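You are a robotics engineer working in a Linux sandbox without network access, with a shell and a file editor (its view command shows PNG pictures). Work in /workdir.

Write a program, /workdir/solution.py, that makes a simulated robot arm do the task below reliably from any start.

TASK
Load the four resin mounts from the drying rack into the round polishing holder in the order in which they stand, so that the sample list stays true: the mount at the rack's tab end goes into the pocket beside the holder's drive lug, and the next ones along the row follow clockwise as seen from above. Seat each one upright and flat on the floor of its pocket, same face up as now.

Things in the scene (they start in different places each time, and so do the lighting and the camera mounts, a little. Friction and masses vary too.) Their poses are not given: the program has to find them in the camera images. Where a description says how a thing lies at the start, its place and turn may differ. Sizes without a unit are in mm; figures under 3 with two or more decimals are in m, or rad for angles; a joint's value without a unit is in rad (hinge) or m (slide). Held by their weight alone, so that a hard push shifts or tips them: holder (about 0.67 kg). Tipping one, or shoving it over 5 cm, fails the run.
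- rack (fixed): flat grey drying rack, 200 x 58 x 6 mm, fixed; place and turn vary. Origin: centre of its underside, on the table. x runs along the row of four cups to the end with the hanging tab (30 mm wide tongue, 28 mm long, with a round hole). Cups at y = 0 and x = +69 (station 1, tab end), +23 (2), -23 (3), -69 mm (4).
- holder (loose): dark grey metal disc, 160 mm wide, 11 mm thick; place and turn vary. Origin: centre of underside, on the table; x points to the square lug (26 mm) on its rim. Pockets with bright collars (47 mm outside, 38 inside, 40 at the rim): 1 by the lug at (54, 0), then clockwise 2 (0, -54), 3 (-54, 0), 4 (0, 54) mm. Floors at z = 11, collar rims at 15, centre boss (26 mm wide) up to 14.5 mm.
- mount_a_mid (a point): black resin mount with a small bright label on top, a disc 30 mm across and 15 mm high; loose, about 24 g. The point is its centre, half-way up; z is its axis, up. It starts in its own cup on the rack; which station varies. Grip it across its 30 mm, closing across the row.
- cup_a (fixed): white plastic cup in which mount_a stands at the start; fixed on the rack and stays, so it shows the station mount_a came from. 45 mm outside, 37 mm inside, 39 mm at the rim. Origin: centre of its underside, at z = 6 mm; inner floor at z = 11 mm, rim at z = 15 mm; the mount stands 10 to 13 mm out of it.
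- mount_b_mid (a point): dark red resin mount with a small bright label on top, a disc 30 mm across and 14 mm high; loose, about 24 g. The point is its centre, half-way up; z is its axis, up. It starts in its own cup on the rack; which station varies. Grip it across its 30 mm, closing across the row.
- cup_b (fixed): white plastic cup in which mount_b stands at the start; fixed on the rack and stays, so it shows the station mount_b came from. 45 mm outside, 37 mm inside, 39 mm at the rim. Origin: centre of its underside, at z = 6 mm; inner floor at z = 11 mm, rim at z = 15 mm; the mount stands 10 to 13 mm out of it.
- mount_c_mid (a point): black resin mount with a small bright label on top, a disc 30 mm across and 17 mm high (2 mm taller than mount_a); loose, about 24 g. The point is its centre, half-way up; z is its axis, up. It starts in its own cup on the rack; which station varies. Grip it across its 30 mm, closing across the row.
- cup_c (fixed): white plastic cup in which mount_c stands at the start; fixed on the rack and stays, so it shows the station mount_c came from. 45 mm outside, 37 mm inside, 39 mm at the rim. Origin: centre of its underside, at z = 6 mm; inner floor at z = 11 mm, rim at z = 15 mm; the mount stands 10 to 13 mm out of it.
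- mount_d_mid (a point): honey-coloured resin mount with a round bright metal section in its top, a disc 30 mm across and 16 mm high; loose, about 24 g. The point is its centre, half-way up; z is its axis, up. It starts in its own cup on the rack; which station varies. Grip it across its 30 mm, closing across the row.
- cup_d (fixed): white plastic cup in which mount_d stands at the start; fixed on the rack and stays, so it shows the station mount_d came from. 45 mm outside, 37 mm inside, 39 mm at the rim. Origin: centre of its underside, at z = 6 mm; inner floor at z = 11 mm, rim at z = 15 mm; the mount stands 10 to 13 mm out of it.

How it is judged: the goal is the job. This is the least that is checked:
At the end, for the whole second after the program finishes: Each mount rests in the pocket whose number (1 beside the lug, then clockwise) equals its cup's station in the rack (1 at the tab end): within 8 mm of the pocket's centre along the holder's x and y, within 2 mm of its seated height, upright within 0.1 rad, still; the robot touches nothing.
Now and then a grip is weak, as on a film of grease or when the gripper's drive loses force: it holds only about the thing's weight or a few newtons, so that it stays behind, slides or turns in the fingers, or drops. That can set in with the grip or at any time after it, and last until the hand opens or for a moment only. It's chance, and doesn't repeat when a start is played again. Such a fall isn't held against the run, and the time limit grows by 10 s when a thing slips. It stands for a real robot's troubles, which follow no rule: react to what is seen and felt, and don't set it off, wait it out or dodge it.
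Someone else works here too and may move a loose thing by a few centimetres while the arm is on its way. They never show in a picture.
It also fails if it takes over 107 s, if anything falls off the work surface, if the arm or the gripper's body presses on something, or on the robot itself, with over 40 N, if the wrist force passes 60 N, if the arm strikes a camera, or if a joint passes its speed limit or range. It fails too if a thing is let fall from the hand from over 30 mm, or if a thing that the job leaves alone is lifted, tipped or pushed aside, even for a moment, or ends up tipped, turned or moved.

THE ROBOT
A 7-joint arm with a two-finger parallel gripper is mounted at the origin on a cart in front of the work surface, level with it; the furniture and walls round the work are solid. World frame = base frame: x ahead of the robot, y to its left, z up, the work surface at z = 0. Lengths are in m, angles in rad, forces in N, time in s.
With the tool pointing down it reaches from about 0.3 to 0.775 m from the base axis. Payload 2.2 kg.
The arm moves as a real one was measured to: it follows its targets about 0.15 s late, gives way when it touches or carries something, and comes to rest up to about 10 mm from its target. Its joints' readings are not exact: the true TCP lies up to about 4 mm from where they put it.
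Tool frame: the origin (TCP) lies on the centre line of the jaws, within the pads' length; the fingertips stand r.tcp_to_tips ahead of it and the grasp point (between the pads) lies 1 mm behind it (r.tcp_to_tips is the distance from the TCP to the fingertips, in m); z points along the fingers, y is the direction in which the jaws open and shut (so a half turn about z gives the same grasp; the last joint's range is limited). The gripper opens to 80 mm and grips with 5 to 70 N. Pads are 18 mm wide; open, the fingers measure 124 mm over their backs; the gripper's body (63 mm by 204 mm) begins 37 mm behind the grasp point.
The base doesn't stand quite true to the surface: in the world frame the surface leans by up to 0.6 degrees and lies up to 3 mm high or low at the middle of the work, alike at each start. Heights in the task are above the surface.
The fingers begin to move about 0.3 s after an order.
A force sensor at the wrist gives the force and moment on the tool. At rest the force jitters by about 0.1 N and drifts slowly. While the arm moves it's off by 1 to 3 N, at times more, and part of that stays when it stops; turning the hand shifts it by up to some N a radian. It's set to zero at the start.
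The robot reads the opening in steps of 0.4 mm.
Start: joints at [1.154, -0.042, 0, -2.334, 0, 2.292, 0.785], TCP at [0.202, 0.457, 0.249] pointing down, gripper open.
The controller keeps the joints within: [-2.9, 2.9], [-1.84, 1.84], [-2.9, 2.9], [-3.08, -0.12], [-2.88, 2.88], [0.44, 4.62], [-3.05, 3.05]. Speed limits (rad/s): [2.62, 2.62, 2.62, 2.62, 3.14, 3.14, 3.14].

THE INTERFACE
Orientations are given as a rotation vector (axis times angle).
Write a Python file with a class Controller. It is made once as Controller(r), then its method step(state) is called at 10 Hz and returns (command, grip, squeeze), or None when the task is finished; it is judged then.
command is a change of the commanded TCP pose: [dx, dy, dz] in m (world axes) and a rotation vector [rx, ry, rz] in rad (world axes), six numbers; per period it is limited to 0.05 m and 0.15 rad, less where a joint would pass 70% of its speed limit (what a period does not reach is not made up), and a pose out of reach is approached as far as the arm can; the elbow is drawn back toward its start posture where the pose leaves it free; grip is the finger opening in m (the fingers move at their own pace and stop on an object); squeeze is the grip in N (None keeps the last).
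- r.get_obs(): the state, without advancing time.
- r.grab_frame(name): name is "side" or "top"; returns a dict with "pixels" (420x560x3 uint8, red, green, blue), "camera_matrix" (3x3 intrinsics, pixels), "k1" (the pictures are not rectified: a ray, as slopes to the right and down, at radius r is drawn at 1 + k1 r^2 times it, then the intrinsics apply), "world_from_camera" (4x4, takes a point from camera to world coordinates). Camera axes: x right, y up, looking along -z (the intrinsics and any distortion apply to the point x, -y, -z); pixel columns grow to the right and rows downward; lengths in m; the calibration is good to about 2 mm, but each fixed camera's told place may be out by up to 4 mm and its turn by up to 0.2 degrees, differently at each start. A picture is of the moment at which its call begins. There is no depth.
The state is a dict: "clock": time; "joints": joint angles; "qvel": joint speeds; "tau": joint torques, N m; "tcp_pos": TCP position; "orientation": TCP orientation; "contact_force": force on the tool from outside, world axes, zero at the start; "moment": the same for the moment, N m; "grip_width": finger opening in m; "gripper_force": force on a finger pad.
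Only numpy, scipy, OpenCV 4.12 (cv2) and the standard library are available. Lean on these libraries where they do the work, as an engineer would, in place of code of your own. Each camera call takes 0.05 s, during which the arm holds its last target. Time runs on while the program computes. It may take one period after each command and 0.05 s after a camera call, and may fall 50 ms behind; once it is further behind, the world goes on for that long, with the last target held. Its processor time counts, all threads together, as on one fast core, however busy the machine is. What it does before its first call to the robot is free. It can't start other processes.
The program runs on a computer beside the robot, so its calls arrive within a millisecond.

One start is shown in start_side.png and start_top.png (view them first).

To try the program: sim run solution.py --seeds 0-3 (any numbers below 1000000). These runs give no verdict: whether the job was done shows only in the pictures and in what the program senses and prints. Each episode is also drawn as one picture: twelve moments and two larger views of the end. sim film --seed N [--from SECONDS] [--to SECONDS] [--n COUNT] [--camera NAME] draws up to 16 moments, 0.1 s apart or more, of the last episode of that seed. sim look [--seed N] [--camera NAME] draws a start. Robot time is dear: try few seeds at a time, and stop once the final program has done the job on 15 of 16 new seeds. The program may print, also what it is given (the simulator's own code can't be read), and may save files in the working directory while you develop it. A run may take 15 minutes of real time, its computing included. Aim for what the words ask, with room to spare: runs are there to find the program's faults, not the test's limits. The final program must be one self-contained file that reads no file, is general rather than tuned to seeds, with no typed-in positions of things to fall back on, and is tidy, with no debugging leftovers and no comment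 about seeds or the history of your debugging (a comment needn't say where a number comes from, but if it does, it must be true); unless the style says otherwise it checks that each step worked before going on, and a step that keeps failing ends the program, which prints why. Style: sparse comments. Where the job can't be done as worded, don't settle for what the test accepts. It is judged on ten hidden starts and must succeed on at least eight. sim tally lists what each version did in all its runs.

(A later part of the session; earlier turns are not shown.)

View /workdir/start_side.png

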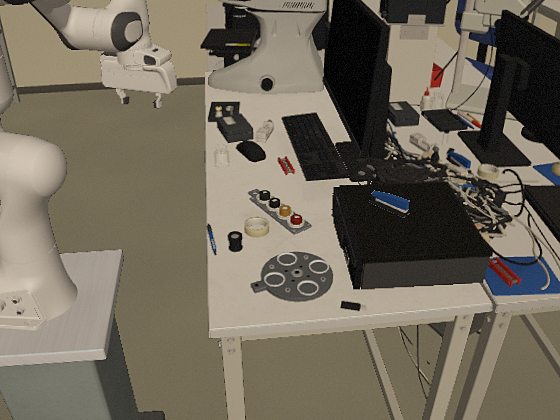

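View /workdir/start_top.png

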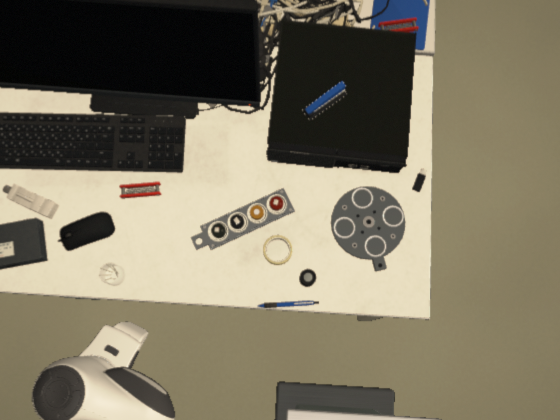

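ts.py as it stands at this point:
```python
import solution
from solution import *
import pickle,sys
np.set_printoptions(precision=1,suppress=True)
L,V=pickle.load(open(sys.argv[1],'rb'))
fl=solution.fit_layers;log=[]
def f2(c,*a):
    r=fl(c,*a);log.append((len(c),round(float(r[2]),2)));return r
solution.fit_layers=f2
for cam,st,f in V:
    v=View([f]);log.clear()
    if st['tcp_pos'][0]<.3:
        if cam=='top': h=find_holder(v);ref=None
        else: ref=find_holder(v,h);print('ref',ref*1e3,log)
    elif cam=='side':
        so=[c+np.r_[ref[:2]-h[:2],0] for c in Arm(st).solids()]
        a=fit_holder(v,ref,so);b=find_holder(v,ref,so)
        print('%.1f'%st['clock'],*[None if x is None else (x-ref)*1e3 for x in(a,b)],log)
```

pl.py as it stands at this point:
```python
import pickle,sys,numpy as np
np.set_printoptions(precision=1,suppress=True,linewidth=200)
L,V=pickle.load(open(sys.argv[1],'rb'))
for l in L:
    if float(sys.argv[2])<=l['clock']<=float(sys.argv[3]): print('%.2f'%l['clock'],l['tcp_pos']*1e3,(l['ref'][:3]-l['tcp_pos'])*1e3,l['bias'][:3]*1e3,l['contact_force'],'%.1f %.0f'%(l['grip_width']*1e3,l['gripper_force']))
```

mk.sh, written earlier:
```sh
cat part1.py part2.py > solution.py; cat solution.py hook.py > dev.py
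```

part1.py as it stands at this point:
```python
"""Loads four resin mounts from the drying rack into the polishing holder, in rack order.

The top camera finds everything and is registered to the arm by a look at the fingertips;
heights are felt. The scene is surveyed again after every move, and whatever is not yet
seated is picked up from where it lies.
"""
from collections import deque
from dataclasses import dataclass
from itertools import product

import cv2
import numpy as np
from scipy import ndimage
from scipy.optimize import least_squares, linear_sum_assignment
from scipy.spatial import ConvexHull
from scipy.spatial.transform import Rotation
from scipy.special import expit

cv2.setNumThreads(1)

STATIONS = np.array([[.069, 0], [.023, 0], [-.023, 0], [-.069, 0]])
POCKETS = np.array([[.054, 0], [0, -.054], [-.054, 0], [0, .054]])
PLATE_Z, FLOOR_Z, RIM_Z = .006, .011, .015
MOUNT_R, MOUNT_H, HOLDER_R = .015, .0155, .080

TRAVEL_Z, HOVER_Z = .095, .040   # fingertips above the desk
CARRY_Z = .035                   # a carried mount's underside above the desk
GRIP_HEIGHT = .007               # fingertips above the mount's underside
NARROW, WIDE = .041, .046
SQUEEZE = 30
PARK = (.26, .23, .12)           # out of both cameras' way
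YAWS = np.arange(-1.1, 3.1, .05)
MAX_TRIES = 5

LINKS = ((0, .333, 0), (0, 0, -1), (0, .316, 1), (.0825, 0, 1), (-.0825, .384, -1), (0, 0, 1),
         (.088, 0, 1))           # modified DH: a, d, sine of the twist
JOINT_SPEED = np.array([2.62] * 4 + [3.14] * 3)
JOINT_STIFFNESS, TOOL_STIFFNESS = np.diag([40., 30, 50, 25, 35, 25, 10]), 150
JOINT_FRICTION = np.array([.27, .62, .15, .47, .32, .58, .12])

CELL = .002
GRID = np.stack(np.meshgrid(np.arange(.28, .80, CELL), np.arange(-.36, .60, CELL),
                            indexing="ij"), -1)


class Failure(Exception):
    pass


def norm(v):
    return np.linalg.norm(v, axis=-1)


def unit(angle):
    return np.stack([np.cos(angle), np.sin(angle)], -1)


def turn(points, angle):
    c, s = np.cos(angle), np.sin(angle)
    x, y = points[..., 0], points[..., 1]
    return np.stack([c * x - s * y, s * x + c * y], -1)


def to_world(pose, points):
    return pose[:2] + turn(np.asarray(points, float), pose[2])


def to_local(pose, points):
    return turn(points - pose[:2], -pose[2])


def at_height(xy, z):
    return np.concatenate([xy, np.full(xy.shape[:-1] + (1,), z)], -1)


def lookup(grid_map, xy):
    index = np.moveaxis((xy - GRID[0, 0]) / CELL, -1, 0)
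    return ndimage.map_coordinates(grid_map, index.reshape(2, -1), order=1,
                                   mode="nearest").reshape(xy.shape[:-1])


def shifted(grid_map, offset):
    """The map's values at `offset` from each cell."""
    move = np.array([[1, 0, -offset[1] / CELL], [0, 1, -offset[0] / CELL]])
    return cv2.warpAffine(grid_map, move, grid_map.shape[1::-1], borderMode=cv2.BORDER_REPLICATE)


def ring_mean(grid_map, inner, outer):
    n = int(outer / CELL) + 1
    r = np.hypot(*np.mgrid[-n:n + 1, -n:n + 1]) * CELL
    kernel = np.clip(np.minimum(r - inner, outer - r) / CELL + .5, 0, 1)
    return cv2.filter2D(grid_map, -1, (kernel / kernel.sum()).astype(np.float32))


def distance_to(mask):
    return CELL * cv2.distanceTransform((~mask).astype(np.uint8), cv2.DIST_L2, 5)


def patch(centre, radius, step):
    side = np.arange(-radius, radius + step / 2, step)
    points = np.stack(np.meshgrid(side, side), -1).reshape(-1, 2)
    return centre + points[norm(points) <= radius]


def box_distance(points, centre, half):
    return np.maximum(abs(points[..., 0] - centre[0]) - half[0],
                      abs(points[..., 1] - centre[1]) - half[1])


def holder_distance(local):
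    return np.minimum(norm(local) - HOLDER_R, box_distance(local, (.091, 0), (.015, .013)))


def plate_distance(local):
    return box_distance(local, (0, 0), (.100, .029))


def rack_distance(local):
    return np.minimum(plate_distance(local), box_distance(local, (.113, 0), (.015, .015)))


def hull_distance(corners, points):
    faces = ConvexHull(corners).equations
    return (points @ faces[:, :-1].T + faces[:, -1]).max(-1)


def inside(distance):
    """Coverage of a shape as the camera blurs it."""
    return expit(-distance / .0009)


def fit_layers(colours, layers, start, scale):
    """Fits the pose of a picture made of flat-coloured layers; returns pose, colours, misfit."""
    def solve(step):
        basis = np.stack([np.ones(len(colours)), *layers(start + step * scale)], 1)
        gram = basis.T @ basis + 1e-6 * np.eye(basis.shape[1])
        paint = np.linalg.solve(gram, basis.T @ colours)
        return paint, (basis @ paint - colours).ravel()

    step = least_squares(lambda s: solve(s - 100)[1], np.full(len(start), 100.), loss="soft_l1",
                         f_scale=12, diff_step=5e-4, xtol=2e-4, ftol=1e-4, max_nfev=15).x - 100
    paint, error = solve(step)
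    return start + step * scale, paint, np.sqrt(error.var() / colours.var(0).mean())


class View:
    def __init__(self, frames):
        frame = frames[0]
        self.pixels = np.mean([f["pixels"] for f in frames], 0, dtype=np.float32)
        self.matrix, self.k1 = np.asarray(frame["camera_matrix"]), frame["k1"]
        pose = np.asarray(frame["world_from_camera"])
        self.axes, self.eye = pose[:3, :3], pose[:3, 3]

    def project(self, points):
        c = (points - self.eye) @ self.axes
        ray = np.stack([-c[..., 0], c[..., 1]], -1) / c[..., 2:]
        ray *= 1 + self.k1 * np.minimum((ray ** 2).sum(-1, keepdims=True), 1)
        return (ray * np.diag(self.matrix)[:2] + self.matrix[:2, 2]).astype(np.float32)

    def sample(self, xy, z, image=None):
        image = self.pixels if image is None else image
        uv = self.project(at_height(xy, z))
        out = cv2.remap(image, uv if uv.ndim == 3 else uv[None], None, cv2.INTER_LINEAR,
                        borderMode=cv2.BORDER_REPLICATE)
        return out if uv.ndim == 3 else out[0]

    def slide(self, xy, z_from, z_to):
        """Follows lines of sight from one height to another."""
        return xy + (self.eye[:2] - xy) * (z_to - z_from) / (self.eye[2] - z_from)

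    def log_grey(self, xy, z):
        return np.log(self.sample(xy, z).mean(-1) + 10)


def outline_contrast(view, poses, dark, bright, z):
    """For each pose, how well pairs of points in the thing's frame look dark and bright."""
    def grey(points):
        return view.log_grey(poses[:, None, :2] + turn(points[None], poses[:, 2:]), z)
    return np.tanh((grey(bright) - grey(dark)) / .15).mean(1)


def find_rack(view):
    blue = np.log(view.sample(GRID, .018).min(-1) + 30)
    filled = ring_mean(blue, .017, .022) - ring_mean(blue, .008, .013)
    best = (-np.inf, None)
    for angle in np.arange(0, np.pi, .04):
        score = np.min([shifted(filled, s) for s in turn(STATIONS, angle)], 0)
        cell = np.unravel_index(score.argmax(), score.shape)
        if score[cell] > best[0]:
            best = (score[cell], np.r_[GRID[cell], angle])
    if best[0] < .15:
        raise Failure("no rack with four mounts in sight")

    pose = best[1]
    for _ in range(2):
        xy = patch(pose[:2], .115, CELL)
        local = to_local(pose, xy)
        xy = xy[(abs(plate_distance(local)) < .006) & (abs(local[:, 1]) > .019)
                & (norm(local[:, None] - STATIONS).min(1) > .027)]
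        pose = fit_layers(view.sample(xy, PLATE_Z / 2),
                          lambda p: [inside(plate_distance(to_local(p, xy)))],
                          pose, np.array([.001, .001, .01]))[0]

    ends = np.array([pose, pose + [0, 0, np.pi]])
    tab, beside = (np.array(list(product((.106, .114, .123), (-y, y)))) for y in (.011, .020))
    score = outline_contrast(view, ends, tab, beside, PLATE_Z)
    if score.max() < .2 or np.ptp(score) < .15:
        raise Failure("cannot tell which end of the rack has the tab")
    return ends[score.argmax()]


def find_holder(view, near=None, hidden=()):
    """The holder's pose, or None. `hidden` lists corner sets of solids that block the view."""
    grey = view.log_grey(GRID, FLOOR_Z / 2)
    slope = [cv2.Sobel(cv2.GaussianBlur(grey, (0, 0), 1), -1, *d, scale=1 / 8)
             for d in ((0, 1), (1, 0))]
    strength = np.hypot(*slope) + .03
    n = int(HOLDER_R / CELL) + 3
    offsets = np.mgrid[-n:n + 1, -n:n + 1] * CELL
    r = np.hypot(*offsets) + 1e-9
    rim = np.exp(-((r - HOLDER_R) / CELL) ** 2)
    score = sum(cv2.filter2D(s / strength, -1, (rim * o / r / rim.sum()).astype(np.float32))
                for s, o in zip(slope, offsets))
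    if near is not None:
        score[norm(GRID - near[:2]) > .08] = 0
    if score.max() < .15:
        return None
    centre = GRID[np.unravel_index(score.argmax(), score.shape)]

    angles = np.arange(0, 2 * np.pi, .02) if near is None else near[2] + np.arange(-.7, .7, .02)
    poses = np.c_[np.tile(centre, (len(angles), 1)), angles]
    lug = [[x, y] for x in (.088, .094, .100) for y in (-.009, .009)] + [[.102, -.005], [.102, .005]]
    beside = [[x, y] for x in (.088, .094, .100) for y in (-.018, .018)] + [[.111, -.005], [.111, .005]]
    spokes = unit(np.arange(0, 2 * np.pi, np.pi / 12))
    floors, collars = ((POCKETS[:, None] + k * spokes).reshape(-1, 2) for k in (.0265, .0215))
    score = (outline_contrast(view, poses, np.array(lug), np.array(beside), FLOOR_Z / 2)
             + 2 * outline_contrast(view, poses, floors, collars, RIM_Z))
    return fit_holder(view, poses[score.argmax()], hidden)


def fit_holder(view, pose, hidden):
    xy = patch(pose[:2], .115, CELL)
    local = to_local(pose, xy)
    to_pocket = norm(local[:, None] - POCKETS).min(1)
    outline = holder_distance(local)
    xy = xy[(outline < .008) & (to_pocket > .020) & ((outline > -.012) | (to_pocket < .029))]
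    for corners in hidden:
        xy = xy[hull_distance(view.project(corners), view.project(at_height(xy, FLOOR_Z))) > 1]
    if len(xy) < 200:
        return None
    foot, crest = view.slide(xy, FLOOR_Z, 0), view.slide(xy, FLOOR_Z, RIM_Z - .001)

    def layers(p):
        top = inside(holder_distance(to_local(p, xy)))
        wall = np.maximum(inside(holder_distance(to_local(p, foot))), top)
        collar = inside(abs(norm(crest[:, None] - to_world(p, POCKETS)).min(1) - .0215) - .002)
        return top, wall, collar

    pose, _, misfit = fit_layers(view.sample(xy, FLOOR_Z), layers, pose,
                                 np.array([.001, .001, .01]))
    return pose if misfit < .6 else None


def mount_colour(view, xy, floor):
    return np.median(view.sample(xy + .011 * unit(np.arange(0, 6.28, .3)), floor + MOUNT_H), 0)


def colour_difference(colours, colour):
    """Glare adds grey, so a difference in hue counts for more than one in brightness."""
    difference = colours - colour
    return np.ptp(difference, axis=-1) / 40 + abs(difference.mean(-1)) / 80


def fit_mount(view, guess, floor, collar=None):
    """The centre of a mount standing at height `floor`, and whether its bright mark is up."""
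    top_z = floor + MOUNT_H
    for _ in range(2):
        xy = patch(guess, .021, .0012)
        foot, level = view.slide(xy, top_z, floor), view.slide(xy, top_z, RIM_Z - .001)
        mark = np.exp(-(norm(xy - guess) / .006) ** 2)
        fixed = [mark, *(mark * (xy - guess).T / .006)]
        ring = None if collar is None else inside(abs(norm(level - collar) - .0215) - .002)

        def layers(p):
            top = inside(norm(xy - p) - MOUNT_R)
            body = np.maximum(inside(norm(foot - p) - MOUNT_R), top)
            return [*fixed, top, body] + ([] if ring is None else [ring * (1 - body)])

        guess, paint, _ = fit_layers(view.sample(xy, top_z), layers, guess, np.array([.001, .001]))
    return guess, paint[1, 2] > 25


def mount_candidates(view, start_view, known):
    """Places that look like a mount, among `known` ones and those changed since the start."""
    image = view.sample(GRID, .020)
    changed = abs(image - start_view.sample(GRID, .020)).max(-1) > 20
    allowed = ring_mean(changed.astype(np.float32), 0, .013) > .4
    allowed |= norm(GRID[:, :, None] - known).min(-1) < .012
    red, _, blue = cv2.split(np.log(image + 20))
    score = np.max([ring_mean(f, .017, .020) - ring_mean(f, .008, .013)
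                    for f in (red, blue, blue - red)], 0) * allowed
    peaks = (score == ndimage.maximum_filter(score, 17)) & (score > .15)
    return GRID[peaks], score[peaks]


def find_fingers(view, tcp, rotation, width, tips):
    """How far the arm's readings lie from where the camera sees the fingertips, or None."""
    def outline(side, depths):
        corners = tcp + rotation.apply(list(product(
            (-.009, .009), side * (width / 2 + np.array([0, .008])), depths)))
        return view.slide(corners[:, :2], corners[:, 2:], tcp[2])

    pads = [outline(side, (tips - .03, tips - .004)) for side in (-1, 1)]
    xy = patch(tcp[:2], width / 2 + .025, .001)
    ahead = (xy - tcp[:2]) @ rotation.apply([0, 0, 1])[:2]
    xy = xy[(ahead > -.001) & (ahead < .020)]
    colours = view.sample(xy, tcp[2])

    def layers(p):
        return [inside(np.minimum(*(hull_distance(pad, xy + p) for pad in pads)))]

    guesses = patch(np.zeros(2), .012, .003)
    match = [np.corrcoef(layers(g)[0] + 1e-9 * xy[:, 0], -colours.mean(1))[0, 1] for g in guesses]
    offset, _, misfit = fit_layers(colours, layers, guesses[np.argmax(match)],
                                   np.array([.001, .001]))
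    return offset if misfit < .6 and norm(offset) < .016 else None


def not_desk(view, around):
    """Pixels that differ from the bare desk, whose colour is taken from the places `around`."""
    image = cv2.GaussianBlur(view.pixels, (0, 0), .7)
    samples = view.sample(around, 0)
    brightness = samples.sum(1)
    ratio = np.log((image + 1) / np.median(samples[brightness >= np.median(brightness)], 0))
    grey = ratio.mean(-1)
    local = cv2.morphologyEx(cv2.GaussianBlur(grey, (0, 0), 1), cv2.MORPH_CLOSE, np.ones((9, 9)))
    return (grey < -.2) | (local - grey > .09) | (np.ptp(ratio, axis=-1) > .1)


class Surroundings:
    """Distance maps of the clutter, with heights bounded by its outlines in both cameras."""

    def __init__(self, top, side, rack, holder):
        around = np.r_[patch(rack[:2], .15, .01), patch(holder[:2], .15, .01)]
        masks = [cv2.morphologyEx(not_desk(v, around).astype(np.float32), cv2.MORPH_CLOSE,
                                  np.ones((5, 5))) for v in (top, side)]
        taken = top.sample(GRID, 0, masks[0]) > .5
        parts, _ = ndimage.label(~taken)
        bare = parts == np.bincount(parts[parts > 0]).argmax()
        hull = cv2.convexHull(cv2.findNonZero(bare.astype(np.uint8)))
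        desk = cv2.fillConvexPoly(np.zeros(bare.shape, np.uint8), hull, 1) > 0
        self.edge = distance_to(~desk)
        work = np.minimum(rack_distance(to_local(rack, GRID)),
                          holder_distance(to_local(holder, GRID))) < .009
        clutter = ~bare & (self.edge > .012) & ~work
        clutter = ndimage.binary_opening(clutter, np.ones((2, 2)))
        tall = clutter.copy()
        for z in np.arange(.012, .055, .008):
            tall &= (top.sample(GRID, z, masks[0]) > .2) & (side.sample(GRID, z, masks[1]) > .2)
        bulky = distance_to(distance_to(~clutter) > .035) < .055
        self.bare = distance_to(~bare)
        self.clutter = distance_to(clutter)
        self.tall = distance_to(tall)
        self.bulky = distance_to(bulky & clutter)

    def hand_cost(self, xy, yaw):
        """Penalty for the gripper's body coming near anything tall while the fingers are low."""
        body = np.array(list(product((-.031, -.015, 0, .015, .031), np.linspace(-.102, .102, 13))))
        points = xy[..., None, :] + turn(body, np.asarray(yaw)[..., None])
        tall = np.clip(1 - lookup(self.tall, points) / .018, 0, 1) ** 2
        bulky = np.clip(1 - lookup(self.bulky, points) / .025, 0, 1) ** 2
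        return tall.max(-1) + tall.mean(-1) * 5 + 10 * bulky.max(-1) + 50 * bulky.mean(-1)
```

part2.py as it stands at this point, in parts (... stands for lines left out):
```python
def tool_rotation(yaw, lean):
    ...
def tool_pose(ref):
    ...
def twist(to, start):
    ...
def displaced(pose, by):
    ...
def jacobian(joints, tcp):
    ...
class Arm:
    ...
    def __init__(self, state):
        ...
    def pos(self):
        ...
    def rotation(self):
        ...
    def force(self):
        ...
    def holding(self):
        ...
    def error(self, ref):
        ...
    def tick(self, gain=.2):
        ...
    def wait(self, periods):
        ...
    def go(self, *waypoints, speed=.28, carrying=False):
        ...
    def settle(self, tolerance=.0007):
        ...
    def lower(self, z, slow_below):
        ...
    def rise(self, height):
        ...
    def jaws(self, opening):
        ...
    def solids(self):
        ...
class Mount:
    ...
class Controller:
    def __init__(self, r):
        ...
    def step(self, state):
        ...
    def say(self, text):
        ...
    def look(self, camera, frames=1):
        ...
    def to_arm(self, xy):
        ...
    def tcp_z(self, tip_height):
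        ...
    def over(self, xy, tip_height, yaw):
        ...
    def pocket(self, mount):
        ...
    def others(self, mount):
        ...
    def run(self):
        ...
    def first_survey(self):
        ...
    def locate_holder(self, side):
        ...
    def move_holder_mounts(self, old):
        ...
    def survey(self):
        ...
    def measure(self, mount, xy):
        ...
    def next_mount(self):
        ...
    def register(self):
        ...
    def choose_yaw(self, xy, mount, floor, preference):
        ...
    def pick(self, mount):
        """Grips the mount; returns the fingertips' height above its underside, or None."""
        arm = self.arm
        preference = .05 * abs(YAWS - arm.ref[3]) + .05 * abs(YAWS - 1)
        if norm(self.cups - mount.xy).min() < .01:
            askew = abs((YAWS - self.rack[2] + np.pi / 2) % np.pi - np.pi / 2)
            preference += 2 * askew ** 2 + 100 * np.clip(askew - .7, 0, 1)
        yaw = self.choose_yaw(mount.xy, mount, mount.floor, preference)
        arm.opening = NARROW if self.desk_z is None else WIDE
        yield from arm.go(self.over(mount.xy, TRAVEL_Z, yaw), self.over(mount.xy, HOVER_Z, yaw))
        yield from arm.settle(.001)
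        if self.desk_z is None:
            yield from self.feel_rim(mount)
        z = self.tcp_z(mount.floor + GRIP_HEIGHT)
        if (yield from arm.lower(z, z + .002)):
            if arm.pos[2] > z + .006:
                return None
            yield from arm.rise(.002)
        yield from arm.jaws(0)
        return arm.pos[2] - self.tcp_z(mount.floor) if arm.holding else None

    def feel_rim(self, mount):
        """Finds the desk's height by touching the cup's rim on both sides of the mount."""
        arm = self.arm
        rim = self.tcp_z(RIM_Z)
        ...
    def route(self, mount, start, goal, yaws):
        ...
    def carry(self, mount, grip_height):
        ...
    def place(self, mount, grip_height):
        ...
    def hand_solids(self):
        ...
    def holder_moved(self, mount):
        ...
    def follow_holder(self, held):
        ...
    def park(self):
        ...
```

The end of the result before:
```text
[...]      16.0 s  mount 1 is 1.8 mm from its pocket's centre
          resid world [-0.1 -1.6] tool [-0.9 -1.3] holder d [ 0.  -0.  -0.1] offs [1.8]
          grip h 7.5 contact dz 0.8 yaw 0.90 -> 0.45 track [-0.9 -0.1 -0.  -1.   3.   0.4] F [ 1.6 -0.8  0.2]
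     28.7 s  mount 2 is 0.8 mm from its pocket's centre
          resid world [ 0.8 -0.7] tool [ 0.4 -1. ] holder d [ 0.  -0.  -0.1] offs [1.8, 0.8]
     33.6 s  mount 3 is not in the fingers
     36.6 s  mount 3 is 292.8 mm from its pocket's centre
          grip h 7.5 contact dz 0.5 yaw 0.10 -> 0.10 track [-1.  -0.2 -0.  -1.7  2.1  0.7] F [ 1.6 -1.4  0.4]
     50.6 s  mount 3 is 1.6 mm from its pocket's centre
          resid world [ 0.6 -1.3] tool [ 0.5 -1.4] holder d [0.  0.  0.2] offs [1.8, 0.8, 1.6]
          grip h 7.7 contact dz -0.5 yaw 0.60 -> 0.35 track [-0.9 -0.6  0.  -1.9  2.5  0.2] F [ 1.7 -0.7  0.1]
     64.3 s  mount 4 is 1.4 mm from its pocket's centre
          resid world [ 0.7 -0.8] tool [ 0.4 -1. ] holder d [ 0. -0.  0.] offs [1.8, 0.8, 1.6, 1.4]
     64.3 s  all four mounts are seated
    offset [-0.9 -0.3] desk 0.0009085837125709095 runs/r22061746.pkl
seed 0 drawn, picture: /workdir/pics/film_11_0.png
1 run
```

```bash
cd /workdir; python3 - <<'E'
s=open('part1.py').read()
s=s.replace('''    for corners in hidden:
        xy = xy[''','''    for z in (.020, .028):
        xy = xy[norm(view.slide(xy, FLOOR_Z, z)[:, None] - to_world(pose, POCKETS)).min(1) > .018]
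    for corners in hidden:
        xy = xy[''')
open('part1.py','w').write(s)
E
sh mk.sh; python3 ts.py runs/r21680822.pkl | tail -12; python3 pl.py runs/r22061746.pkl 5 14.2; echo;  python3 pl.py runs/r22061746.pkl 31 34.5; sim film --seed 0 --from 32 --to 35 --n 12
```

```text
46.8 [1.4 0.3 6.7] [ 1.2  0.9 11.2] [(1467, 0.26), (1528, 0.26)]
48.0 [ 1.8 -0.3  6.7] [ 1.3  0.8 14.8] [(989, 0.26), (1039, 0.28)]
ref [ 575.4    0.2 4488.3] [(3014, 0.29)]
60.8 [ 0.   0.6 -0.4] [ 0.1  1.  -0.2] [(2169, 0.28), (2241, 0.29)]
61.7 [0.  0.7 0.5] [0.1 1.1 0.6] [(1837, 0.29), (1870, 0.3)]
ref [ 577.5    0.1 4488.6] [(3015, 0.37)]
74.7 [ 0.1 -0.1 -2.1] [ 0.2  0.3 -1.9] [(2606, 0.33), (2628, 0.38)]
75.6 [ 0.1 -0.1 -1.4] [ 0.1  0.3 -1.2] [(2462, 0.33), (2470, 0.38)]
ref [ 577.5    0.1 4488.7] [(3015, 0.38)]
89.7 [ 0.2 -0.2 -3. ] [ 0.2  0.3 -1.9] [(2380, 0.29), (2431, 0.3)]
90.8 [ 0.5 -0.5 -7.1] [ 0.4  0.1 -5.2] [(2094, 0.28), (2140, 0.29)]
ref [ 578.1   -1.1 4478.9] [(3006, 0.36)]
5.05 [445.3 317.   48.9] [ 2.1  1.3 -0.9] [ 3.9 -0.8 -0.5] [ 1.  -0.9 -0.8] 40.8 0
5.15 [445.8 318.1  46.7] [1.6 0.1 1.3] [ 4.2 -0.7 -0.2] [ 0.2 -0.9 -1.4] 40.8 0
5.25 [447.1 319.2  47.3] [ 0.2 -1.   0.7] [ 4.2 -0.9 -0.1] [ 1.2 -1.4  0.3] 40.8 0
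5.35 [448.2 319.4  47.5] [-0.8 -1.1  0.5] [ 4.1 -1.2  0.1] [ 1.4 -0.3  0.6] 40.8 0
5.45 [448.6 319.3  47.4] [-1.3 -1.1  0.6] [ 3.8 -1.4  0.2] [ 1.1 -0.6  0.1] 40.8 0
5.55 [448.5 319.2  47.6] [-1.2 -1.   0.4] [ 3.6 -1.6  0.3] [ 1.2 -0.5  0.5] 40.8 0
5.65 [448.2 318.9  48. ] [-0.8 -0.7  0. ] [ 3.4 -1.7  0.3] [ 0.7 -0.5  0.4] 40.8 0
5.75 [447.9 318.6  48.4] [-0.5 -0.3 -0.4] [ 3.3 -1.8  0.2] [ 1.4 -1.   0.1] 40.8 0
5.85 [447.6 318.5  48.4] [-0.2 -0.2 -3.4] [ 3.3 -1.8  0.1] [ 1.4 -0.8  0. ] 40.8 0
5.95 [447.1 318.8  47.8] [ 0.3 -0.5 -5.8] [ 3.3 -1.9  0.1] [ 1.7 -0.7  0.2] 40.8 0
6.05 [446.9 319.4  47.4] [ 0.4 -1.1 -8.4] [ 3.4 -2.1 -0. ] [ 1.  -0.4  0.4] 40.8 0
6.15 [447.3 318.9  45.8] [ 0.1 -0.6 -9.8] [ 3.4 -2.3 -0.5] [ 1.2 -0.5  0.4] 40.8 0
6.25 [447.5 317.8  42.8] [-0.1  0.4 -9.5] [ 3.4 -2.2 -1. ] [ 0.7 -0.9  0.3] 40.8 0
6.35 [447.1 317.2  39.1] [ 0.2  1.  -7.6] [ 3.4 -2.  -1.3] [ 1.  -0.8  0.6] 40.8 0
6.45 [446.4 317.2  35.4] [ 1.   1.  -5.3] [ 3.6 -1.8 -1.4] [ 1.1 -0.4 -0.2] 40.8 0
6.55 [445.6 317.7  32.5] [ 1.7  0.5 -3.6] [ 4.  -1.7 -1.5] [ 0.5 -1.2 -0.3] 40.8 0
6.65 [445.4 318.3  30.7] [ 1.9 -0.  -3. ] [ 4.3 -1.7 -1.4] [ 1.3 -0.6 -0.2] 40.8 0
6.75 [445.9 318.3  29.7] [ 1.4 -0.  -3.2] [ 4.6 -1.7 -1.5] [ 1.3 -0.4  0.3] 40.8 0
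6.85 [446.8 317.7  28.8] [ 0.6  0.5 -3.5] [ 4.7 -1.6 -1.6] [ 1.7 -0.7  0.5] 40.8 0
6.95 [447.4 317.2  27.8] [-0.1  1.  -3.7] [ 4.7 -1.4 -1.7] [ 1.1 -0.5  0.5] 40.8 0
7.05 [447.7 317.2  26.6] [-0.3  1.  -3.7] [ 4.7 -1.2 -1.9] [ 1.3 -1.1  0.4] 40.8 0
7.15 [447.4 317.7  25.2] [-0.   0.5 -3.5] [ 4.7 -1.  -2. ] [ 1.3 -0.3  0.4] 40.8 0
7.25 [447.  318.4  23.9] [ 0.2 -0.2  5. ] [ 4.7 -1.1 -2. ] [-1.9 -4.   9.9] 40.8 6
7.35 [447.1 318.5  23.9] [ 0.1 -0.3  5. ] [ 4.8 -1.1 -2. ] [-1.4 -2.5  7.7] 40.8 4
7.45 [447.5 318.8  24.8] [-0.2 -0.6  4.1] [ 4.7 -1.2 -1.6] [ 1.2 -0.1  0.1] 40.8 0
7.55 [448.  319.4  26.2] [-0.8 -1.2  2.7] [ 4.6 -1.5 -1.1] [ 1.5 -0.2  0.3] 40.8 0
7.65 [448.7 319.1  26.8] [-1.4 -0.9  2.1] [ 4.3 -1.7 -0.7] [ 0.9 -0.8 -0.1] 40.8 0
7.75 [449.5 318.8  27.9] [-2.3 -0.6  1. ] [ 3.8 -1.8 -0.5] [ 0.9 -0.5 -0. ] 40.8 0
7.85 [449.6 318.8  28.8] [-2.4 -0.6 -1.1] [ 3.4 -1.9 -0.4] [ 1.5 -0.6  0.1] 40.8 0
7.95 [448.9 319.3  29.1] [-1.6 -1.1 -2.2] [ 3.  -2.1 -0.5] [ 1.2 -0.4  0.5] 40.8 0
8.05 [447.6 319.6  28.6] [-0.4 -1.4 -1.7] [ 3.  -2.4 -0.5] [ 1.1  0.  -0.4] 40.8 0
8.15 [446.5 319.   27.7] [ 0.7 -0.8 -0.8] [ 3.1 -2.6 -0.6] [ 0.7 -0.6 -0.1] 40.8 0
8.25 [446.7 318.   27.3] [ 0.6  0.2 -0.4] [ 3.2 -2.6 -0.7] [ 1.3 -1.   0.3] 40.8 0
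8.35 [447.1 317.3  27.2] [ 0.2  0.8 -0.3] [ 3.2 -2.5 -0.7] [ 0.9 -1.1  0.7] 40.8 0
8.45 [447.1 317.3  27.2] [ 0.2  0.9 -0.3] [ 3.2 -2.4 -0.7] [ 1.  -0.5  0.3] 40.8 0
8.55 [446.8 317.6  27.1] [ 0.4  0.6 -0.2] [ 3.2 -2.3 -0.7] [ 1.1 -0.7 -0.1] 40.8 0
8.65 [446.5 318.   27.1] [ 0.7  0.2 -0.2] [ 3.3 -2.3 -0.8] [ 1.3 -1.2 -0.3] 34.8 0
8.75 [446.4 318.1  27. ] [ 0.9  0.  -0.1] [ 3.4 -2.3 -0.8] [ 1.3 -0.5  0.4] 28.7 30
8.85 [446.4 318.1  27. ] [0.8 0.1 1.4] [ 3.4 -2.3 -0.8] [ 0.9 -0.3  1. ] 28.7 30
9.00 [446.6 318.   27. ] [0.6 0.1 4.4] [ 3.4 -2.3 -0.8] [ 0.9 -0.4  1.4] 28.7 30
9.10 [446.9 317.9  27.3] [0.3 0.3 8.6] [ 3.4 -2.3 -0.8] [ 0.8 -0.6 -0.4] 28.7 30
9.20 [447.6 318.2  29. ] [-0.4 -0.  13. ] [ 3.4 -2.3 -0.7] [ 1.3 -1.2 -0.8] 28.7 30
9.30 [448.1 319.1  32.6] [-0.8 -0.9 13.9] [ 3.4 -2.3 -0.7] [ 1.1 -0.9 -0.9] 28.7 30
9.40 [448.4 319.9  37.9] [-1.2 -1.7 11.6] [ 3.4 -2.4 -0.7] [ 0.6 -0.7  0.4] 28.7 30
9.50 [448.5 320.2  44. ] [-1.2 -2.   7.1] [ 3.3 -2.4 -0.7] [ 0.7 -0.4  0.1] 28.7 30
9.60 [448.2 319.6  48.9] [ 0.1 -5.2  2.2] [ 3.3 -2.5 -0.7] [ 2.  -0.9  1.2] 28.7 30
9.70 [448.1 318.5  51.6] [  2.3 -11.6  -0.6] [ 3.3 -2.5 -0.7] [ 1.4 -0.2  0.3] 28.7 30
9.80 [448.5 315.7  52.1] [  5.1 -20.1  -1.1] [ 3.3 -2.5 -0.8] [0.9 0.2 0.1] 28.7 30
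9.90 [450.  309.4  51.2] [  7.7 -28.8  -0.2] [ 3.2 -2.4 -0.8] [ 0.   0.6 -0.8] 28.7 30
10.00 [453.1 299.7  50.2] [  8.8 -34.1   0.9] [ 3.2 -2.4 -0.7] [ 1.   1.3 -0.9] 28.7 30
10.10 [457.6 286.2  49.6] [  8.6 -35.6   1.5] [ 3.1 -2.3 -0.7] [ 1.9 -0.2 -0.5] 28.7 30
10.20 [462.5 270.2  49.4] [  7.9 -34.6   1.6] [ 3.1 -2.2 -0.7] [ 0.8  0.5 -0.9] 28.7 30
10.30 [467.1 254.   49.7] [  7.5 -33.5   1.3] [ 3.  -2.1 -0.6] [ 1.4 -1.4  0.4] 28.7 30
10.40 [471.  238.9  50.1] [  7.8 -33.4   0.9] [ 2.9 -2.  -0.6] [ 0.5 -0.1  0.2] 28.7 30
10.50 [474.6 224.3  50.4] [  8.5 -33.8   0.6] [ 2.8 -1.9 -0.6] [ 1.6 -1.   1. ] 28.7 30
10.60 [478.2 209.7  50.6] [  9.  -34.2   0.4] [ 2.8 -1.8 -0.6] [ 2.  -1.1  0.1] 28.7 30
10.70 [482.1 194.9  50.7] [  8.3 -30.6   0.3] [ 2.8 -1.7 -0.5] [ 2.6 -1.4  1.3] 28.7 30
10.80 [486.1 179.9  50.8] [  6.4 -23.2   0.2] [ 2.7 -1.6 -0.5] [-0.1 -2.4  0.1] 28.7 30
10.90 [489.7 166.4  51. ] [  3.9 -13.4   0.1] [ 2.7 -1.5 -0.5] [ 2.3 -1.9 -0.3] 28.7 30
11.00 [492.1 156.8  51. ] [ 1.5 -3.8 -0. ] [ 2.6 -0.8 -0.5] [ 1.8 -1.6 -0.6] 28.7 30
11.10 [493.  152.3  50.8] [0.6 0.7 0.2] [ 2.6 -0.2 -0.5] [ 1.4 -2.2 -0.5] 28.7 30
11.20 [492.7 153.2  50.8] [ 0.9 -0.2  0.3] [ 2.8 -0.3 -0.4] [ 0.7 -0.3 -0.7] 28.7 30
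11.30 [491.7 156.3  50.7] [ 1.9 -3.3  0.3] [ 3.1 -0.9 -0.4] [ 0.7 -0.6  0.2] 28.7 30
11.40 [491.6 156.8  50.7] [ 2.  -3.9  0.3] [ 3.5 -1.7 -0.3] [ 0.9 -0.5 -0.1] 28.7 30
11.50 [492.3 155.3  50.8] [ 1.3 -2.4  0.2] [ 3.8 -2.2 -0.3] [ 1.1 -0.5 -1.3] 28.7 30
11.60 [493.  153.4  50.8] [ 0.6 -0.4  0.2] [ 3.9 -2.3 -0.2] [ 1.  -0.7 -0.2] 28.7 30
11.70 [493.3 152.4  50.8] [0.3 0.5 0.2] [ 4.  -2.2 -0.2] [ 1.2 -1.  -0.3] 28.7 30
11.80 [493.1 152.9  50.8] [ 0.5  0.1 -2.8] [ 4.1 -2.1 -0.1] [ 1.3 -0.6  0.1] 28.7 30
11.95 [492.7 154.1  50.8] [ 0.9 -1.2 -5.8] [ 4.3 -2.4 -0.1] [ 1.6 -0.7 -0.6] 28.7 30
12.05 [493.1 154.3  50.7] [ 0.5 -1.3 -8.7] [ 4.4 -2.6 -0.3] [ 1.1 -0.3 -0.2] 28.7 30
12.15 [493.4 153.5  49.1] [  0.2  -0.6 -10.1] [ 4.4 -2.7 -0.8] [ 1.9 -0.7 -0. ] 28.7 30
12.25 [493.1 152.6  45.7] [ 0.5  0.4 -9.4] [ 4.5 -2.7 -1.3] [ 1.4  0.  -0.1] 28.7 30
12.35 [492.5 152.2  41.7] [ 1.1  0.7 -7.3] [ 4.7 -2.5 -1.5] [ 1.6 -0.3 -0.5] 28.7 30
12.45 [492.2 152.6  38.1] [ 1.4  0.4 -5. ] [ 5.  -2.4 -1.6] [ 0.3 -0.5  0.3] 28.7 30
12.55 [492.4 153.1  35.3] [ 1.2 -0.1 -3.4] [ 5.2 -2.5 -1.6] [ 1.1 -0.1  0.2] 28.7 30
12.65 [492.9 153.3  33.5] [ 0.7 -0.3 -2.8] [ 5.4 -2.5 -1.6] [ 1.3 -0.4  0. ] 28.7 30
12.75 [493.4 153.2  32.3] [ 0.2 -0.2 -2.8] [ 5.4 -2.6 -1.5] [ 0.7 -0.7  0.2] 28.7 30
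12.85 [493.7 152.8  31.4] [-0.1  0.2 -3.1] [ 5.4 -2.5 -1.5] [ 1.  -0.6 -0. ] 28.7 30
12.95 [493.7 152.4  30.4] [-0.1  0.5 -3.3] [ 5.4 -2.4 -1.6] [ 1.1 -0.9  0. ] 28.7 30
13.05 [493.5 152.4  29.2] [ 0.1  0.5 -3.3] [ 5.4 -2.3 -1.7] [ 1.3 -0.9 -0. ] 28.7 30
13.15 [493.3 152.8  28. ] [ 0.3  0.2 -3.3] [ 5.4 -2.3 -1.7] [ 1.6 -0.8 -0.2] 28.7 30
13.25 [493.6 153.1  27.4] [ 0.  -0.2 -3.9] [ 5.4 -2.3 -1.9] [ 0.7 -0.9  2.5] 28.7 30
13.35 [493.8 153.3  27.4] [-0.2 -0.3  0. ] [ 5.4 -2.4 -1.9] [ 0.5 -0.9  3.2] 28.7 30
13.50 [493.8 153.2  27.3] [-0.3 -0.3  0. ] [ 5.4 -2.4 -1.9] [ 0.1 -0.9  4.1] 28.7 30
13.60 [493.9 153.3  27.4] [-0.3 -0.3  0. ] [ 5.4 -2.4 -1.9] [ 0.3 -0.9  2.8] 28.7 30
13.70 [493.9 153.3  27.4] [-0.3 -0.3  0. ] [ 5.3 -2.4 -1.9] [ 0.8 -0.8  2.5] 28.7 30
13.80 [493.9 153.3  27.4] [-0.3 -0.3 -0. ] [ 5.3 -2.5 -1.9] [ 1.1 -0.7  0.5] 34.8 0
13.90 [493.9 153.3  27.4] [-0.3 -0.3 -0. ] [ 5.3 -2.5 -1.9] [ 0.8 -0.8  0.1] 40.1 0
14.00 [493.9 153.2  27.4] [-0.4 -0.2 -0. ] [ 5.2 -2.5 -1.9] [ 1.1 -0.4  0.3] 40.8 0
14.10 [494.  153.1  27.4] [-0.4 -0.1  3.6] [ 5.2 -2.5 -1.9] [ 1.  -0.4  0.6] 40.8 0
14.20 [493.9 153.1  27.4] [-0.4 -0.2 10.9] [ 5.2 -2.5 -1.9] [ 1.2 -0.5 -0. ] 40.8 0

31.04 [526.9 365.4  49.6] [-0.8 -0.3 -3.7] [ 5.9 -2.2 -0.1] [ 1.9 -1.3  0.1] 46.1 0
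31.14 [527.  365.7  50.2] [-0.9 -0.6 -7.3] [ 5.7 -2.4 -0.3] [ 1.8 -1.1  0.3] 46.1 0
31.24 [526.9 365.6  49.7] [-0.8 -0.4 -9.7] [ 5.6 -2.4 -0.8] [ 2.1 -0.9  0.3] 46.1 0
31.34 [526.4 365.   46.8] [-0.3  0.1 -9.9] [ 5.5 -2.4 -1.2] [ 1.4 -1.5  0.7] 46.1 0
31.44 [525.9 364.6  42.6] [ 0.2  0.6 -8.1] [ 5.6 -2.3 -1.5] [ 1.4 -1.7  0.7] 46.1 0
31.54 [525.6 364.2  38.3] [ 0.5  0.9 -5.5] [ 5.7 -2.1 -1.5] [ 1.9 -1.3  0.7] 46.1 0
31.64 [525.5 364.1  35.1] [ 0.6  1.  -3.4] [ 5.8 -1.9 -1.3] [ 1.4 -1.1  0.1] 46.1 0
31.74 [525.7 364.3  33.1] [ 0.4  0.9 -2.6] [ 5.9 -1.8 -1.2] [ 1.7 -0.9  0.2] 46.1 0
31.84 [525.9 364.5  32. ] [ 0.2  0.6 -2.8] [ 5.9 -1.7 -1.2] [ 1.6 -1.2  0. ] 46.1 0
31.94 [526.1 364.7  31.4] [ 0.1  0.4 -3.3] [ 5.9 -1.6 -1.2] [ 1.8 -1.3  0. ] 46.1 0
32.04 [526.1 364.8  30.5] [ 0.   0.3 -3.6] [ 5.9 -1.5 -1.4] [ 2.  -1.   0.1] 46.1 0
32.14 [526.1 364.8  29.4] [ 0.   0.3 -2.5] [ 5.9 -1.4 -1.5] [ 1.5 -1.3  0.6] 46.1 0
32.24 [526.  364.7  28. ] [ 0.1  0.4 -1.1] [ 5.9 -1.4 -1.6] [ 1.9 -1.1 -0.3] 46.1 0
32.34 [525.9 364.5  27.4] [ 0.2  0.7 -0.5] [ 6.  -1.3 -1.7] [ 1.9 -1.5 -0.1] 46.1 0
32.44 [525.9 364.5  27.4] [ 0.2  0.6 -0.5] [ 6.  -1.2 -1.7] [ 1.8 -1.3  0.3] 46.1 0
32.54 [525.9 364.5  27.4] [ 0.2  0.6 -0.5] [ 6.  -1.2 -1.8] [ 1.7 -1.2  0.3] 46.1 0
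32.64 [525.9 364.5  27.4] [ 0.2  0.6 -0.5] [ 6.  -1.1 -1.8] [ 1.7 -1.5  0.5] 46.1 0
32.74 [525.9 364.6  27.4] [ 0.2  0.6 -0.5] [ 6.1 -1.1 -1.9] [ 1.9 -1.   0.2] 39.7 0
32.84 [525.9 364.6  27.4] [ 0.2  0.6 -0.5] [ 6.1 -1.  -1.9] [ 1.9 -1.2  0.1] 30.2 0
32.94 [525.9 364.6  27.4] [ 0.2  0.5 -0.5] [ 6.1 -0.9 -2. ] [ 1.6 -1.2  0.2] 28.4 30
33.04 [525.9 364.6  27.5] [0.2 0.6 1. ] [ 6.1 -0.9 -2. ] [ 1.8 -1.4  0.3] 28.7 9
33.19 [526.  364.5  27.5] [0.2 0.6 4. ] [ 6.1 -0.9 -2. ] [ 2.  -1.3  0.4] 29.5 0
33.29 [526.  364.5  27.6] [0.1 0.6 8.6] [ 6.1 -0.9 -2. ] [ 1.8 -1.1  0.1] 29.5 0
33.39 [526.5 364.9  28.9] [-0.4  0.3 13.4] [ 6.1 -0.9 -2. ] [ 1.1 -0.9  0.1] 29.5 0
33.49 [527.8 365.7  32.3] [-1.7 -0.6 14.5] [ 6.1 -0.9 -1.9] [ 1.8 -0.4 -0. ] 29.5 0
33.59 [529.  366.4  37.8] [-2.9 -1.3  9.1] [ 5.8 -1.  -1.8] [ 2.3 -1.5  0.1] 14.4 0
33.69 [529.9 366.9  44. ] [-3.8 -1.8  2.8] [ 5.4 -1.2 -1.8] [ 2.  -0.9  0.5] 1.9 0
33.79 [529.7 366.9  47.9] [-3.6 -1.7 -1. ] [ 5.  -1.4 -1.9] [ 2.4 -1.8  1.3] 0.4 0
33.89 [528.7 366.4  47.9] [-2.6 -1.3 -1.1] [ 4.8 -1.5 -2. ] [ 2.3 -1.8  0.8] 0.4 0
33.99 [527.4 365.6  46.8] [-1.3 -0.5  0.1] [ 4.6 -1.6 -2. ] [ 1.9 -1.9  0.2] 6.8 0
34.09 [526.9 365.1  46.2] [-0.7  0.   0.7] [ 4.6 -1.6 -1.9] [ 1.9 -1.4  0.2] 16.3 0
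34.19 [526.8 365.   46.1] [-0.7  0.1  0.7] [ 4.5 -1.6 -1.8] [ 1.8 -1.5  0.1] 26.1 0
34.29 [526.8 365.   46.1] [-0.7  0.1  0.7] [ 4.4 -1.5 -1.7] [ 1.8 -1.4  0. ] 36.3 0
34.39 [526.8 365.   46.1] [-0.7  0.1  0.7] [ 4.4 -1.5 -1.7] [ 1.7 -1.4  0.2] 44.2 0
34.49 [526.8 365.   46.1] [-0.7  0.1  0.7] [ 4.3 -1.5 -1.6] [ 2.  -1.1  0.2] 45.7 0
picture: /workdir/pics/part_0_0.png
```

```bash
cd /workdir; python3 - <<'E'
s=open('part1.py').read()
s=s.replace("[.27, .62, .15,","[.21, .62, .13,")
open('part1.py','w').write(s)
s=open('part2.py').read()
s=s.replace('''        yield from arm.jaws(0)
        return arm.pos[2] - self.tcp_z(mount.floor) if arm.holding else None
''','''        yield from arm.jaws(0)
        if arm.holding and arm.state["gripper_force"] < SQUEEZE / 2:
            self.say(f"weak grip on mount {mount.station + 1}, gripping again")
            yield from arm.jaws(WIDE)
            yield from arm.jaws(0)
        return arm.pos[2] - self.tcp_z(mount.floor) if arm.holding else None
''')
open('part2.py','w').write(s)
E
sh mk.sh; sim run dev.py --seeds 3-8
```

```text
seed 3: ran (67.99 s, 0.99 s of it while the program computed)
  peaks (forces smoothed over 0.04 s; joint_speed as a share of its limit): {'wrist_N': 10.93, 'joint_speed': 0.69}; upsets: ['holder was moved 25 mm at 1.3 s']
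  printed:
          side check None
          side check [  2.9   2.2 -25.3]
      8.5 s  the holder has moved by 25 mm
          side check [-0.1 -1.8 -1. ]
          grip h 6.5 contact dz -0.7 yaw 0.25 -> 0.25 track [-0.9  0.2 -0.   0.5  1.6  0.2] F [-0.2 -0.4 -0.7]
     15.6 s  mount 1 is 2.2 mm from its pocket's centre
          resid world [-0.1  0.8] tool [0.1 0.8] holder d [-1.5 -1.2  6.1] offs [2.2]
          side check None
          side check [  2.9   4.  -51.3]
     20.3 s  the holder has moved by 2 mm
          side check [-1.8  0.7 51.2]
          side check [-2.6  0.6 62. ]
          grip h 7.6 contact dz -1.0 yaw 0.65 -> 0.80 track [-0.7 -0.3 -0.   0.1  2.4 -1.4] F [ 0.   0.1 -0.4]
     28.1 s  mount 2 is 3.0 mm from its pocket's centre
          resid world [0.9 1.5] tool [1.7 0.4] holder d [-1.4 -1.5 51.4] offs [2.2]
          side check [-0.8  2.5  4.1]
          side check [-0.3  2.5 -1. ]
          side check [-0.9  2.3  6.3]
          grip h 7.6 contact dz -0.1 yaw 0.80 -> 0.80 track [-0.3 -0.1 -0.  -1.2  0.7  1. ] F [ 0.2 -0.   0. ]
     39.4 s  mount 2 is 1.1 mm from its pocket's centre
          resid world [-0.6 -0.6] tool [-0.8 -0. ] holder d [-0. -0. -0.] offs [2.2, 1.1]
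          side check None
          side check None
          grip h 7.4 contact dz -0.5 yaw 0.60 -> 1.50 track [-0.  -0.7  0.  -1.1  2.6 -4.4] F [ 0.1  0.3 -0.1]
     52.8 s  mount 3 is 0.8 mm from its pocket's centre
          resid world [0.5 1.3] tool [ 1.4 -0.4] holder d [0. 0. 0.] offs [2.1, 1.1, 0.8]
          side check None
          side check None
          grip h 7.4 contact dz 0.3 yaw 1.20 -> 1.05 track [-0.5 -0.5 -0.  -0.7  1.1 -0.4] F [ 0.5  0.2 -0. ]
     66.4 s  mount 4 is 0.1 mm from its pocket's centre
          resid world [0.5 0.6] tool [ 0.7 -0.1] holder d [ 0.  0. -0.] offs [2.1, 1.1, 0.8, 0.1]
     66.4 s  all four mounts are seated
    offset [2.2 2.8] desk 0.0021091683535499374 runs/r22370730.pkl
seed 4: ran (57.16 s, 0.76 s of it while the program computed)
  peaks (forces smoothed over 0.04 s; joint_speed as a share of its limit): {'wrist_N': 13.01, 'joint_speed': 0.68}
  printed:
          grip h 6.9 contact dz 1.0 yaw 0.85 -> 0.85 track [-0.6  0.2  0.1 -0.2  1.1 -1.4] F [-0.3  0.6  0. ]
     16.5 s  mount 1 is 1.8 mm from its pocket's centre
          resid world [-0.5 -1.6] tool [-1.5 -0.7] holder d [0. 0. 0.] offs [1.8]
          grip h 7.6 contact dz 0.0 yaw 0.65 -> 0.65 track [-0.2 -0.1 -0.   0.5  1.4  0.3] F [-0.2  0.5 -0.1]
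     27.9 s  mount 2 is 2.4 mm from its pocket's centre
          resid world [-1.  -1.9] tool [-2.  -0.9] holder d [ 0.  -0.  -0.1] offs [1.8, 2.4]
     32.6 s  weak grip on mount 3, gripping again
          grip h 7.4 contact dz -0.2 yaw 0.55 -> 0.55 track [ 0.   0.  -0.   0.4  0.9  0.2] F [-0.2  0.3  0. ]
     42.1 s  mount 3 is 2.0 mm from its pocket's centre
          resid world [-0.6 -2. ] tool [-1.5 -1.4] holder d [ 0.   0.  -0.1] offs [1.8, 2.4, 2.0]
          grip h 7.5 contact dz -2.6 yaw 0.25 -> 0.25 track [-1.1 -3.6 -0.2 -3.6  3.  -3.7] F [-0.9  3.8  3.8]
     55.6 s  mount 4 is 2.2 mm from its pocket's centre
          resid world [-1.9  4.2] tool [-0.8  4.6] holder d [  1.1  -1.2 -20.7] offs [1.8, 2.4, 2.0, 2.2]
     55.6 s  all four mounts are seated
    offset [ 5.2 -4.9] desk 0.0014891615540373326 runs/r22351103.pkl
seed 5: ran (82.2 s, 1.1 s of it while the program computed)
  peaks (forces smoothed over 0.04 s; joint_speed as a share of its limit): {'wrist_N': 6.15, 'joint_speed': 0.69}
  printed:
          side check None
          side check None
          grip h 6.9 contact dz -0.3 yaw 2.85 -> 2.85 track [-0.6 -0.1  0.  -1.3  0.3  0. ] F [-0.5 -1.5 -0.2]
     16.3 s  mount 1 is 0.7 mm from its pocket's centre
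          resid world [0.3 0.7] tool [-0.1 -0.7] holder d [0.  0.  0.1] offs [0.7]
          side check [-1.1 -1.2 46.7]
          side check [ -1.    4.8 -71. ]
     21.1 s  the holder has moved by 1 mm
          side check [  0.7  -0.2 -41.6]
          side check [  0.6  -0.2 -41.2]
          grip h 7.5 contact dz -0.1 yaw 2.70 -> 2.30 track [-0.2 -0.3  0.   1.2  2.  -0.6] F [-0.4 -0.7  0. ]
     29.4 s  mount 2 is 3.6 mm from its pocket's centre
          resid world [-0.7  0.9] tool [ 1.1 -0.1] holder d [  1.    0.3 -48.9] offs [0.7]
     34.5 s  weak grip on mount 2, gripping again
          grip h 7.3 contact dz -0.1 yaw 1.00 -> 1.00 track [-0.5 -0.4 -0.  -0.5  0.8 -0.3] F [-0.2 -0.1 -0.1]
     41.9 s  mount 2 is 1.1 mm from its pocket's centre
          resid world [-0.3 -0.3] tool [-0.4  0.1] holder d [0. 0. 0.] offs [0.7, 1.1]
          side check [-1.1 -1.1 41.8]
          side check [ -5.1   0.7 -80.4]
     46.9 s  the holder has moved by 1 mm
          side check [ 1.1 -0.8 60.8]
          side check [ 1.1 -0.5 62.5]
          grip h 7.4 contact dz 0.8 yaw 2.15 -> 1.35 track [-0.2 -0.3 -0.   1.3  1.5 -0.8] F [-0.4 -0.3  0.5]
     55.8 s  mount 3 is 4.4 mm from its pocket's centre
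          resid world [3.  2.8] tool [ 3.4 -2.3] holder d [ 1.1  0.4 60.2] offs [0.7, 1.1]
          grip h 7.8 contact dz -0.1 yaw 1.20 -> 1.20 track [-0.4 -0.5 -0.1 -4.6 -1.8 -0.7] F [-0.4 -0.2  0.4]
     67.1 s  mount 3 is 1.4 mm from its pocket's centre
          resid world [1.8 0.2] tool [ 0.9 -1.6] holder d [-0.   0.   0.2] offs [0.7, 1.1, 1.4]
          grip h 7.4 contact dz 1.3 yaw 2.60 -> 2.35 track [-0.2  0.1 -0.1 -0.   1.  -0.1] F [-0.9 -0.8  0.2]
     80.6 s  mount 4 is 2.0 mm from its pocket's centre
          resid world [0.5 1.9] tool [ 0.9 -1.7] holder d [ 0.  -0.  -0.1] offs [0.7, 1.1, 1.5, 2.0]
     80.6 s  all four mounts are seated
    offset [ 2.1 -0.4] desk 0.00226333318089407 runs/r22411075.pkl
seed 6: ran (54.72 s, 0.82 s of it while the program computed)
  peaks (forces smoothed over 0.04 s; joint_speed as a share of its limit): {'wrist_N': 5.6, 'joint_speed': 0.69}
  printed:
          grip h 6.5 contact dz 0.2 yaw -0.25 -> -0.25 track [-0.2 -0.2 -0.  -0.5  1.5 -3.2] F [ 0.5 -1.2  0. ]
     16.9 s  mount 1 is 1.7 mm from its pocket's centre
          resid world [-1.2 -0.7] tool [-1. -1.] holder d [ 0. -0.  0.] offs [1.7]
          side check [  0.1   1.2 -17.5]
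          grip h 7.6 contact dz 0.2 yaw -0.15 -> -0.15 track [-0.1 -0.1 -0.  -0.1  1.2  0.6] F [ 0.9 -1.4  0.4]
     29.5 s  mount 2 is 2.0 mm from its pocket's centre
          resid world [-0.7 -1.8] tool [-0.4 -1.8] holder d [ 0.  -0.   0.1] offs [1.7, 2.0]
          grip h 7.5 contact dz 0.0 yaw -0.75 -> -0.75 track [-0.3 -0.1 -0.   0.5  1.4  0.2] F [ 0.5 -2.1  0.4]
     40.8 s  mount 3 is 1.3 mm from its pocket's centre
          resid world [-0.2 -1.1] tool [ 0.6 -0.9] holder d [-0.  0.  0.] offs [1.7, 2.0, 1.3]
          grip h 7.5 contact dz 0.9 yaw 0.25 -> 0.25 track [-0.6 -0.   0.   0.3  1.1  0.2] F [ 1.1 -0.7  0.3]
     53.2 s  mount 4 is 1.8 mm from its pocket's centre
          resid world [-1. -1.] tool [-1.2 -0.8] holder d [ 0.   0.  -0.4] offs [1.7, 2.0, 1.3, 1.8]
     53.2 s  all four mounts are seated
    offset [ 2.4 -0.7] desk 0.0024087694994956825 runs/r22327798.pkl
seed 7: ran (67.86 s, 1.06 s of it while the program computed)
  peaks (forces smoothed over 0.04 s; joint_speed as a share of its limit): {'wrist_N': 13.58, 'joint_speed': 0.69}
  printed:
          side check [-10.9   5.8 -25.6]
          side check None
          grip h 7.2 contact dz -0.4 yaw 1.65 -> 1.65 track [-0.5 -0.4 -0.  -0.8  0.6 -0.2] F [-0.5  0.3  0.1]
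     16.6 s  mount 1 is 3.6 mm from its pocket's centre
          resid world [1.4 3.9] tool [ 3.7 -1.7] holder d [-0. -0.  0.] offs []
          grip h 7.6 contact dz -0.1 yaw 1.05 -> 1.05 track [-0.3 -0.4  0.  -2.6 -0.8  0.8] F [0.2 0.  0.1]
     26.8 s  mount 1 is 1.0 mm from its pocket's centre
          resid world [ 0.1 -0.5] tool [-0.5 -0.3] holder d [ 0.   0.  -0.1] offs [1.0]
          side check [-1.2  0.9 17.6]
          grip h 7.4 contact dz 0.3 yaw 2.45 -> 3.05 track [-0.2 -0.1 -0.  -1.1 -0.5  1.5] F [-1.6  0.2 -0.2]
     40.5 s  mount 2 is 0.9 mm from its pocket's centre
          resid world [0.8 0.8] tool [-0.7 -0.9] holder d [-0.  -0.  -0.1] offs [1.0, 0.9]
          side check [-1.2  0.9 17.4]
          grip h 7.4 contact dz -2.9 yaw 2.10 -> 1.95 track [-0.6 -0.8 -0.1 -0.8  2.9 -1. ] F [-4.  -1.2  5. ]
     54.4 s  mount 3 is 0.5 mm from its pocket's centre
          resid world [0.2 0.6] tool [ 0.5 -0.4] holder d [0.7 0.3 5. ] offs [0.6, 1.0, 0.5]
          side check [-1.2 -1.  15.3]
          grip h 7.5 contact dz 0.4 yaw 1.45 -> 1.45 track [-0.1  0.1 -0.  -0.4  0.3 -0.2] F [ 0.  -0.1 -0.1]
     66.3 s  mount 4 is 0.5 mm from its pocket's centre
          resid world [0.6 0.1] tool [ 0.2 -0.5] holder d [-0.   0.   0.1] offs [0.6, 1.0, 0.5, 0.5]
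     66.3 s  all four mounts are seated
    offset [ 3.8 -0.5] desk 0.0014729732551114864 runs/r22552356.pkl
seed 8: ran (66.0 s, 0.85 s of it while the program computed)
  peaks (forces smoothed over 0.04 s; joint_speed as a share of its limit): {'wrist_N': 6.51, 'joint_speed': 0.7}; upsets: ['holder was moved 16 mm at 11.5 s']
  printed:
          side check [ 8.   3.  17.6]
          side check [ 0.5  1.8 -1.7]
     14.7 s  the holder has moved by 16 mm
          grip h 6.6 contact dz 1.0 yaw 1.85 -> 1.85 track [-0.7  0.2  0.   0.2  1.4 -0.4] F [1.5 0.1 0.1]
     21.0 s  mount 1 is 2.3 mm from its pocket's centre
          resid world [ 0.8 -2.6] tool [-2.7 -0. ] holder d [-0.  -0.1  2.7] offs [2.3]
          grip h 7.4 contact dz 0.7 yaw 2.45 -> 2.45 track [-0.7 -0.3  0.  -0.3  2.6 -0.5] F [ 2.   0.1 -0. ]
     36.2 s  mount 2 is 1.4 mm from its pocket's centre
          resid world [ 0.1 -1. ] tool [-0.7  0.7] holder d [0.  0.  0.1] offs [2.3, 1.4]
          grip h 7.3 contact dz -0.1 yaw 1.55 -> 1.55 track [-0.5  0.1  0.   1.   1.5 -0.9] F [0.8 0.1 0.4]
     50.5 s  mount 3 is 1.1 mm from its pocket's centre
          resid world [-0.2 -0.9] tool [-0.9  0.2] holder d [ 0.  -0.   0.1] offs [2.3, 1.5, 1.1]
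          grip h 7.4 contact dz -3.0 yaw 2.00 -> 2.00 track [-1.6  0.1 -0.1  0.1  4.8  0.8] F [ 2.1 -0.2  1.3]
     64.4 s  mount 4 is 2.3 mm from its pocket's centre
          resid world [-0.7  0.4] tool [0.6 0.5] holder d [-0.  -0.   0.2] offs [2.3, 1.4, 1.1, 2.3]
     64.4 s  all four mounts are seated
    offset [2.8 1.9] desk 0.0010199204340512191 runs/r22550772.pkl
seed 3 drawn, picture: /workdir/pics/film_17_3.png
seed 4 drawn, picture: /workdir/pics/film_17_4.png
seed 5 drawn, picture: /workdir/pics/film_17_5.png
seed 6 drawn, picture: /workdir/pics/film_17_6.png
seed 7 drawn, picture: /workdir/pics/film_17_7.png
seed 8 drawn, picture: /workdir/pics/film_17_8.png
6 run
```

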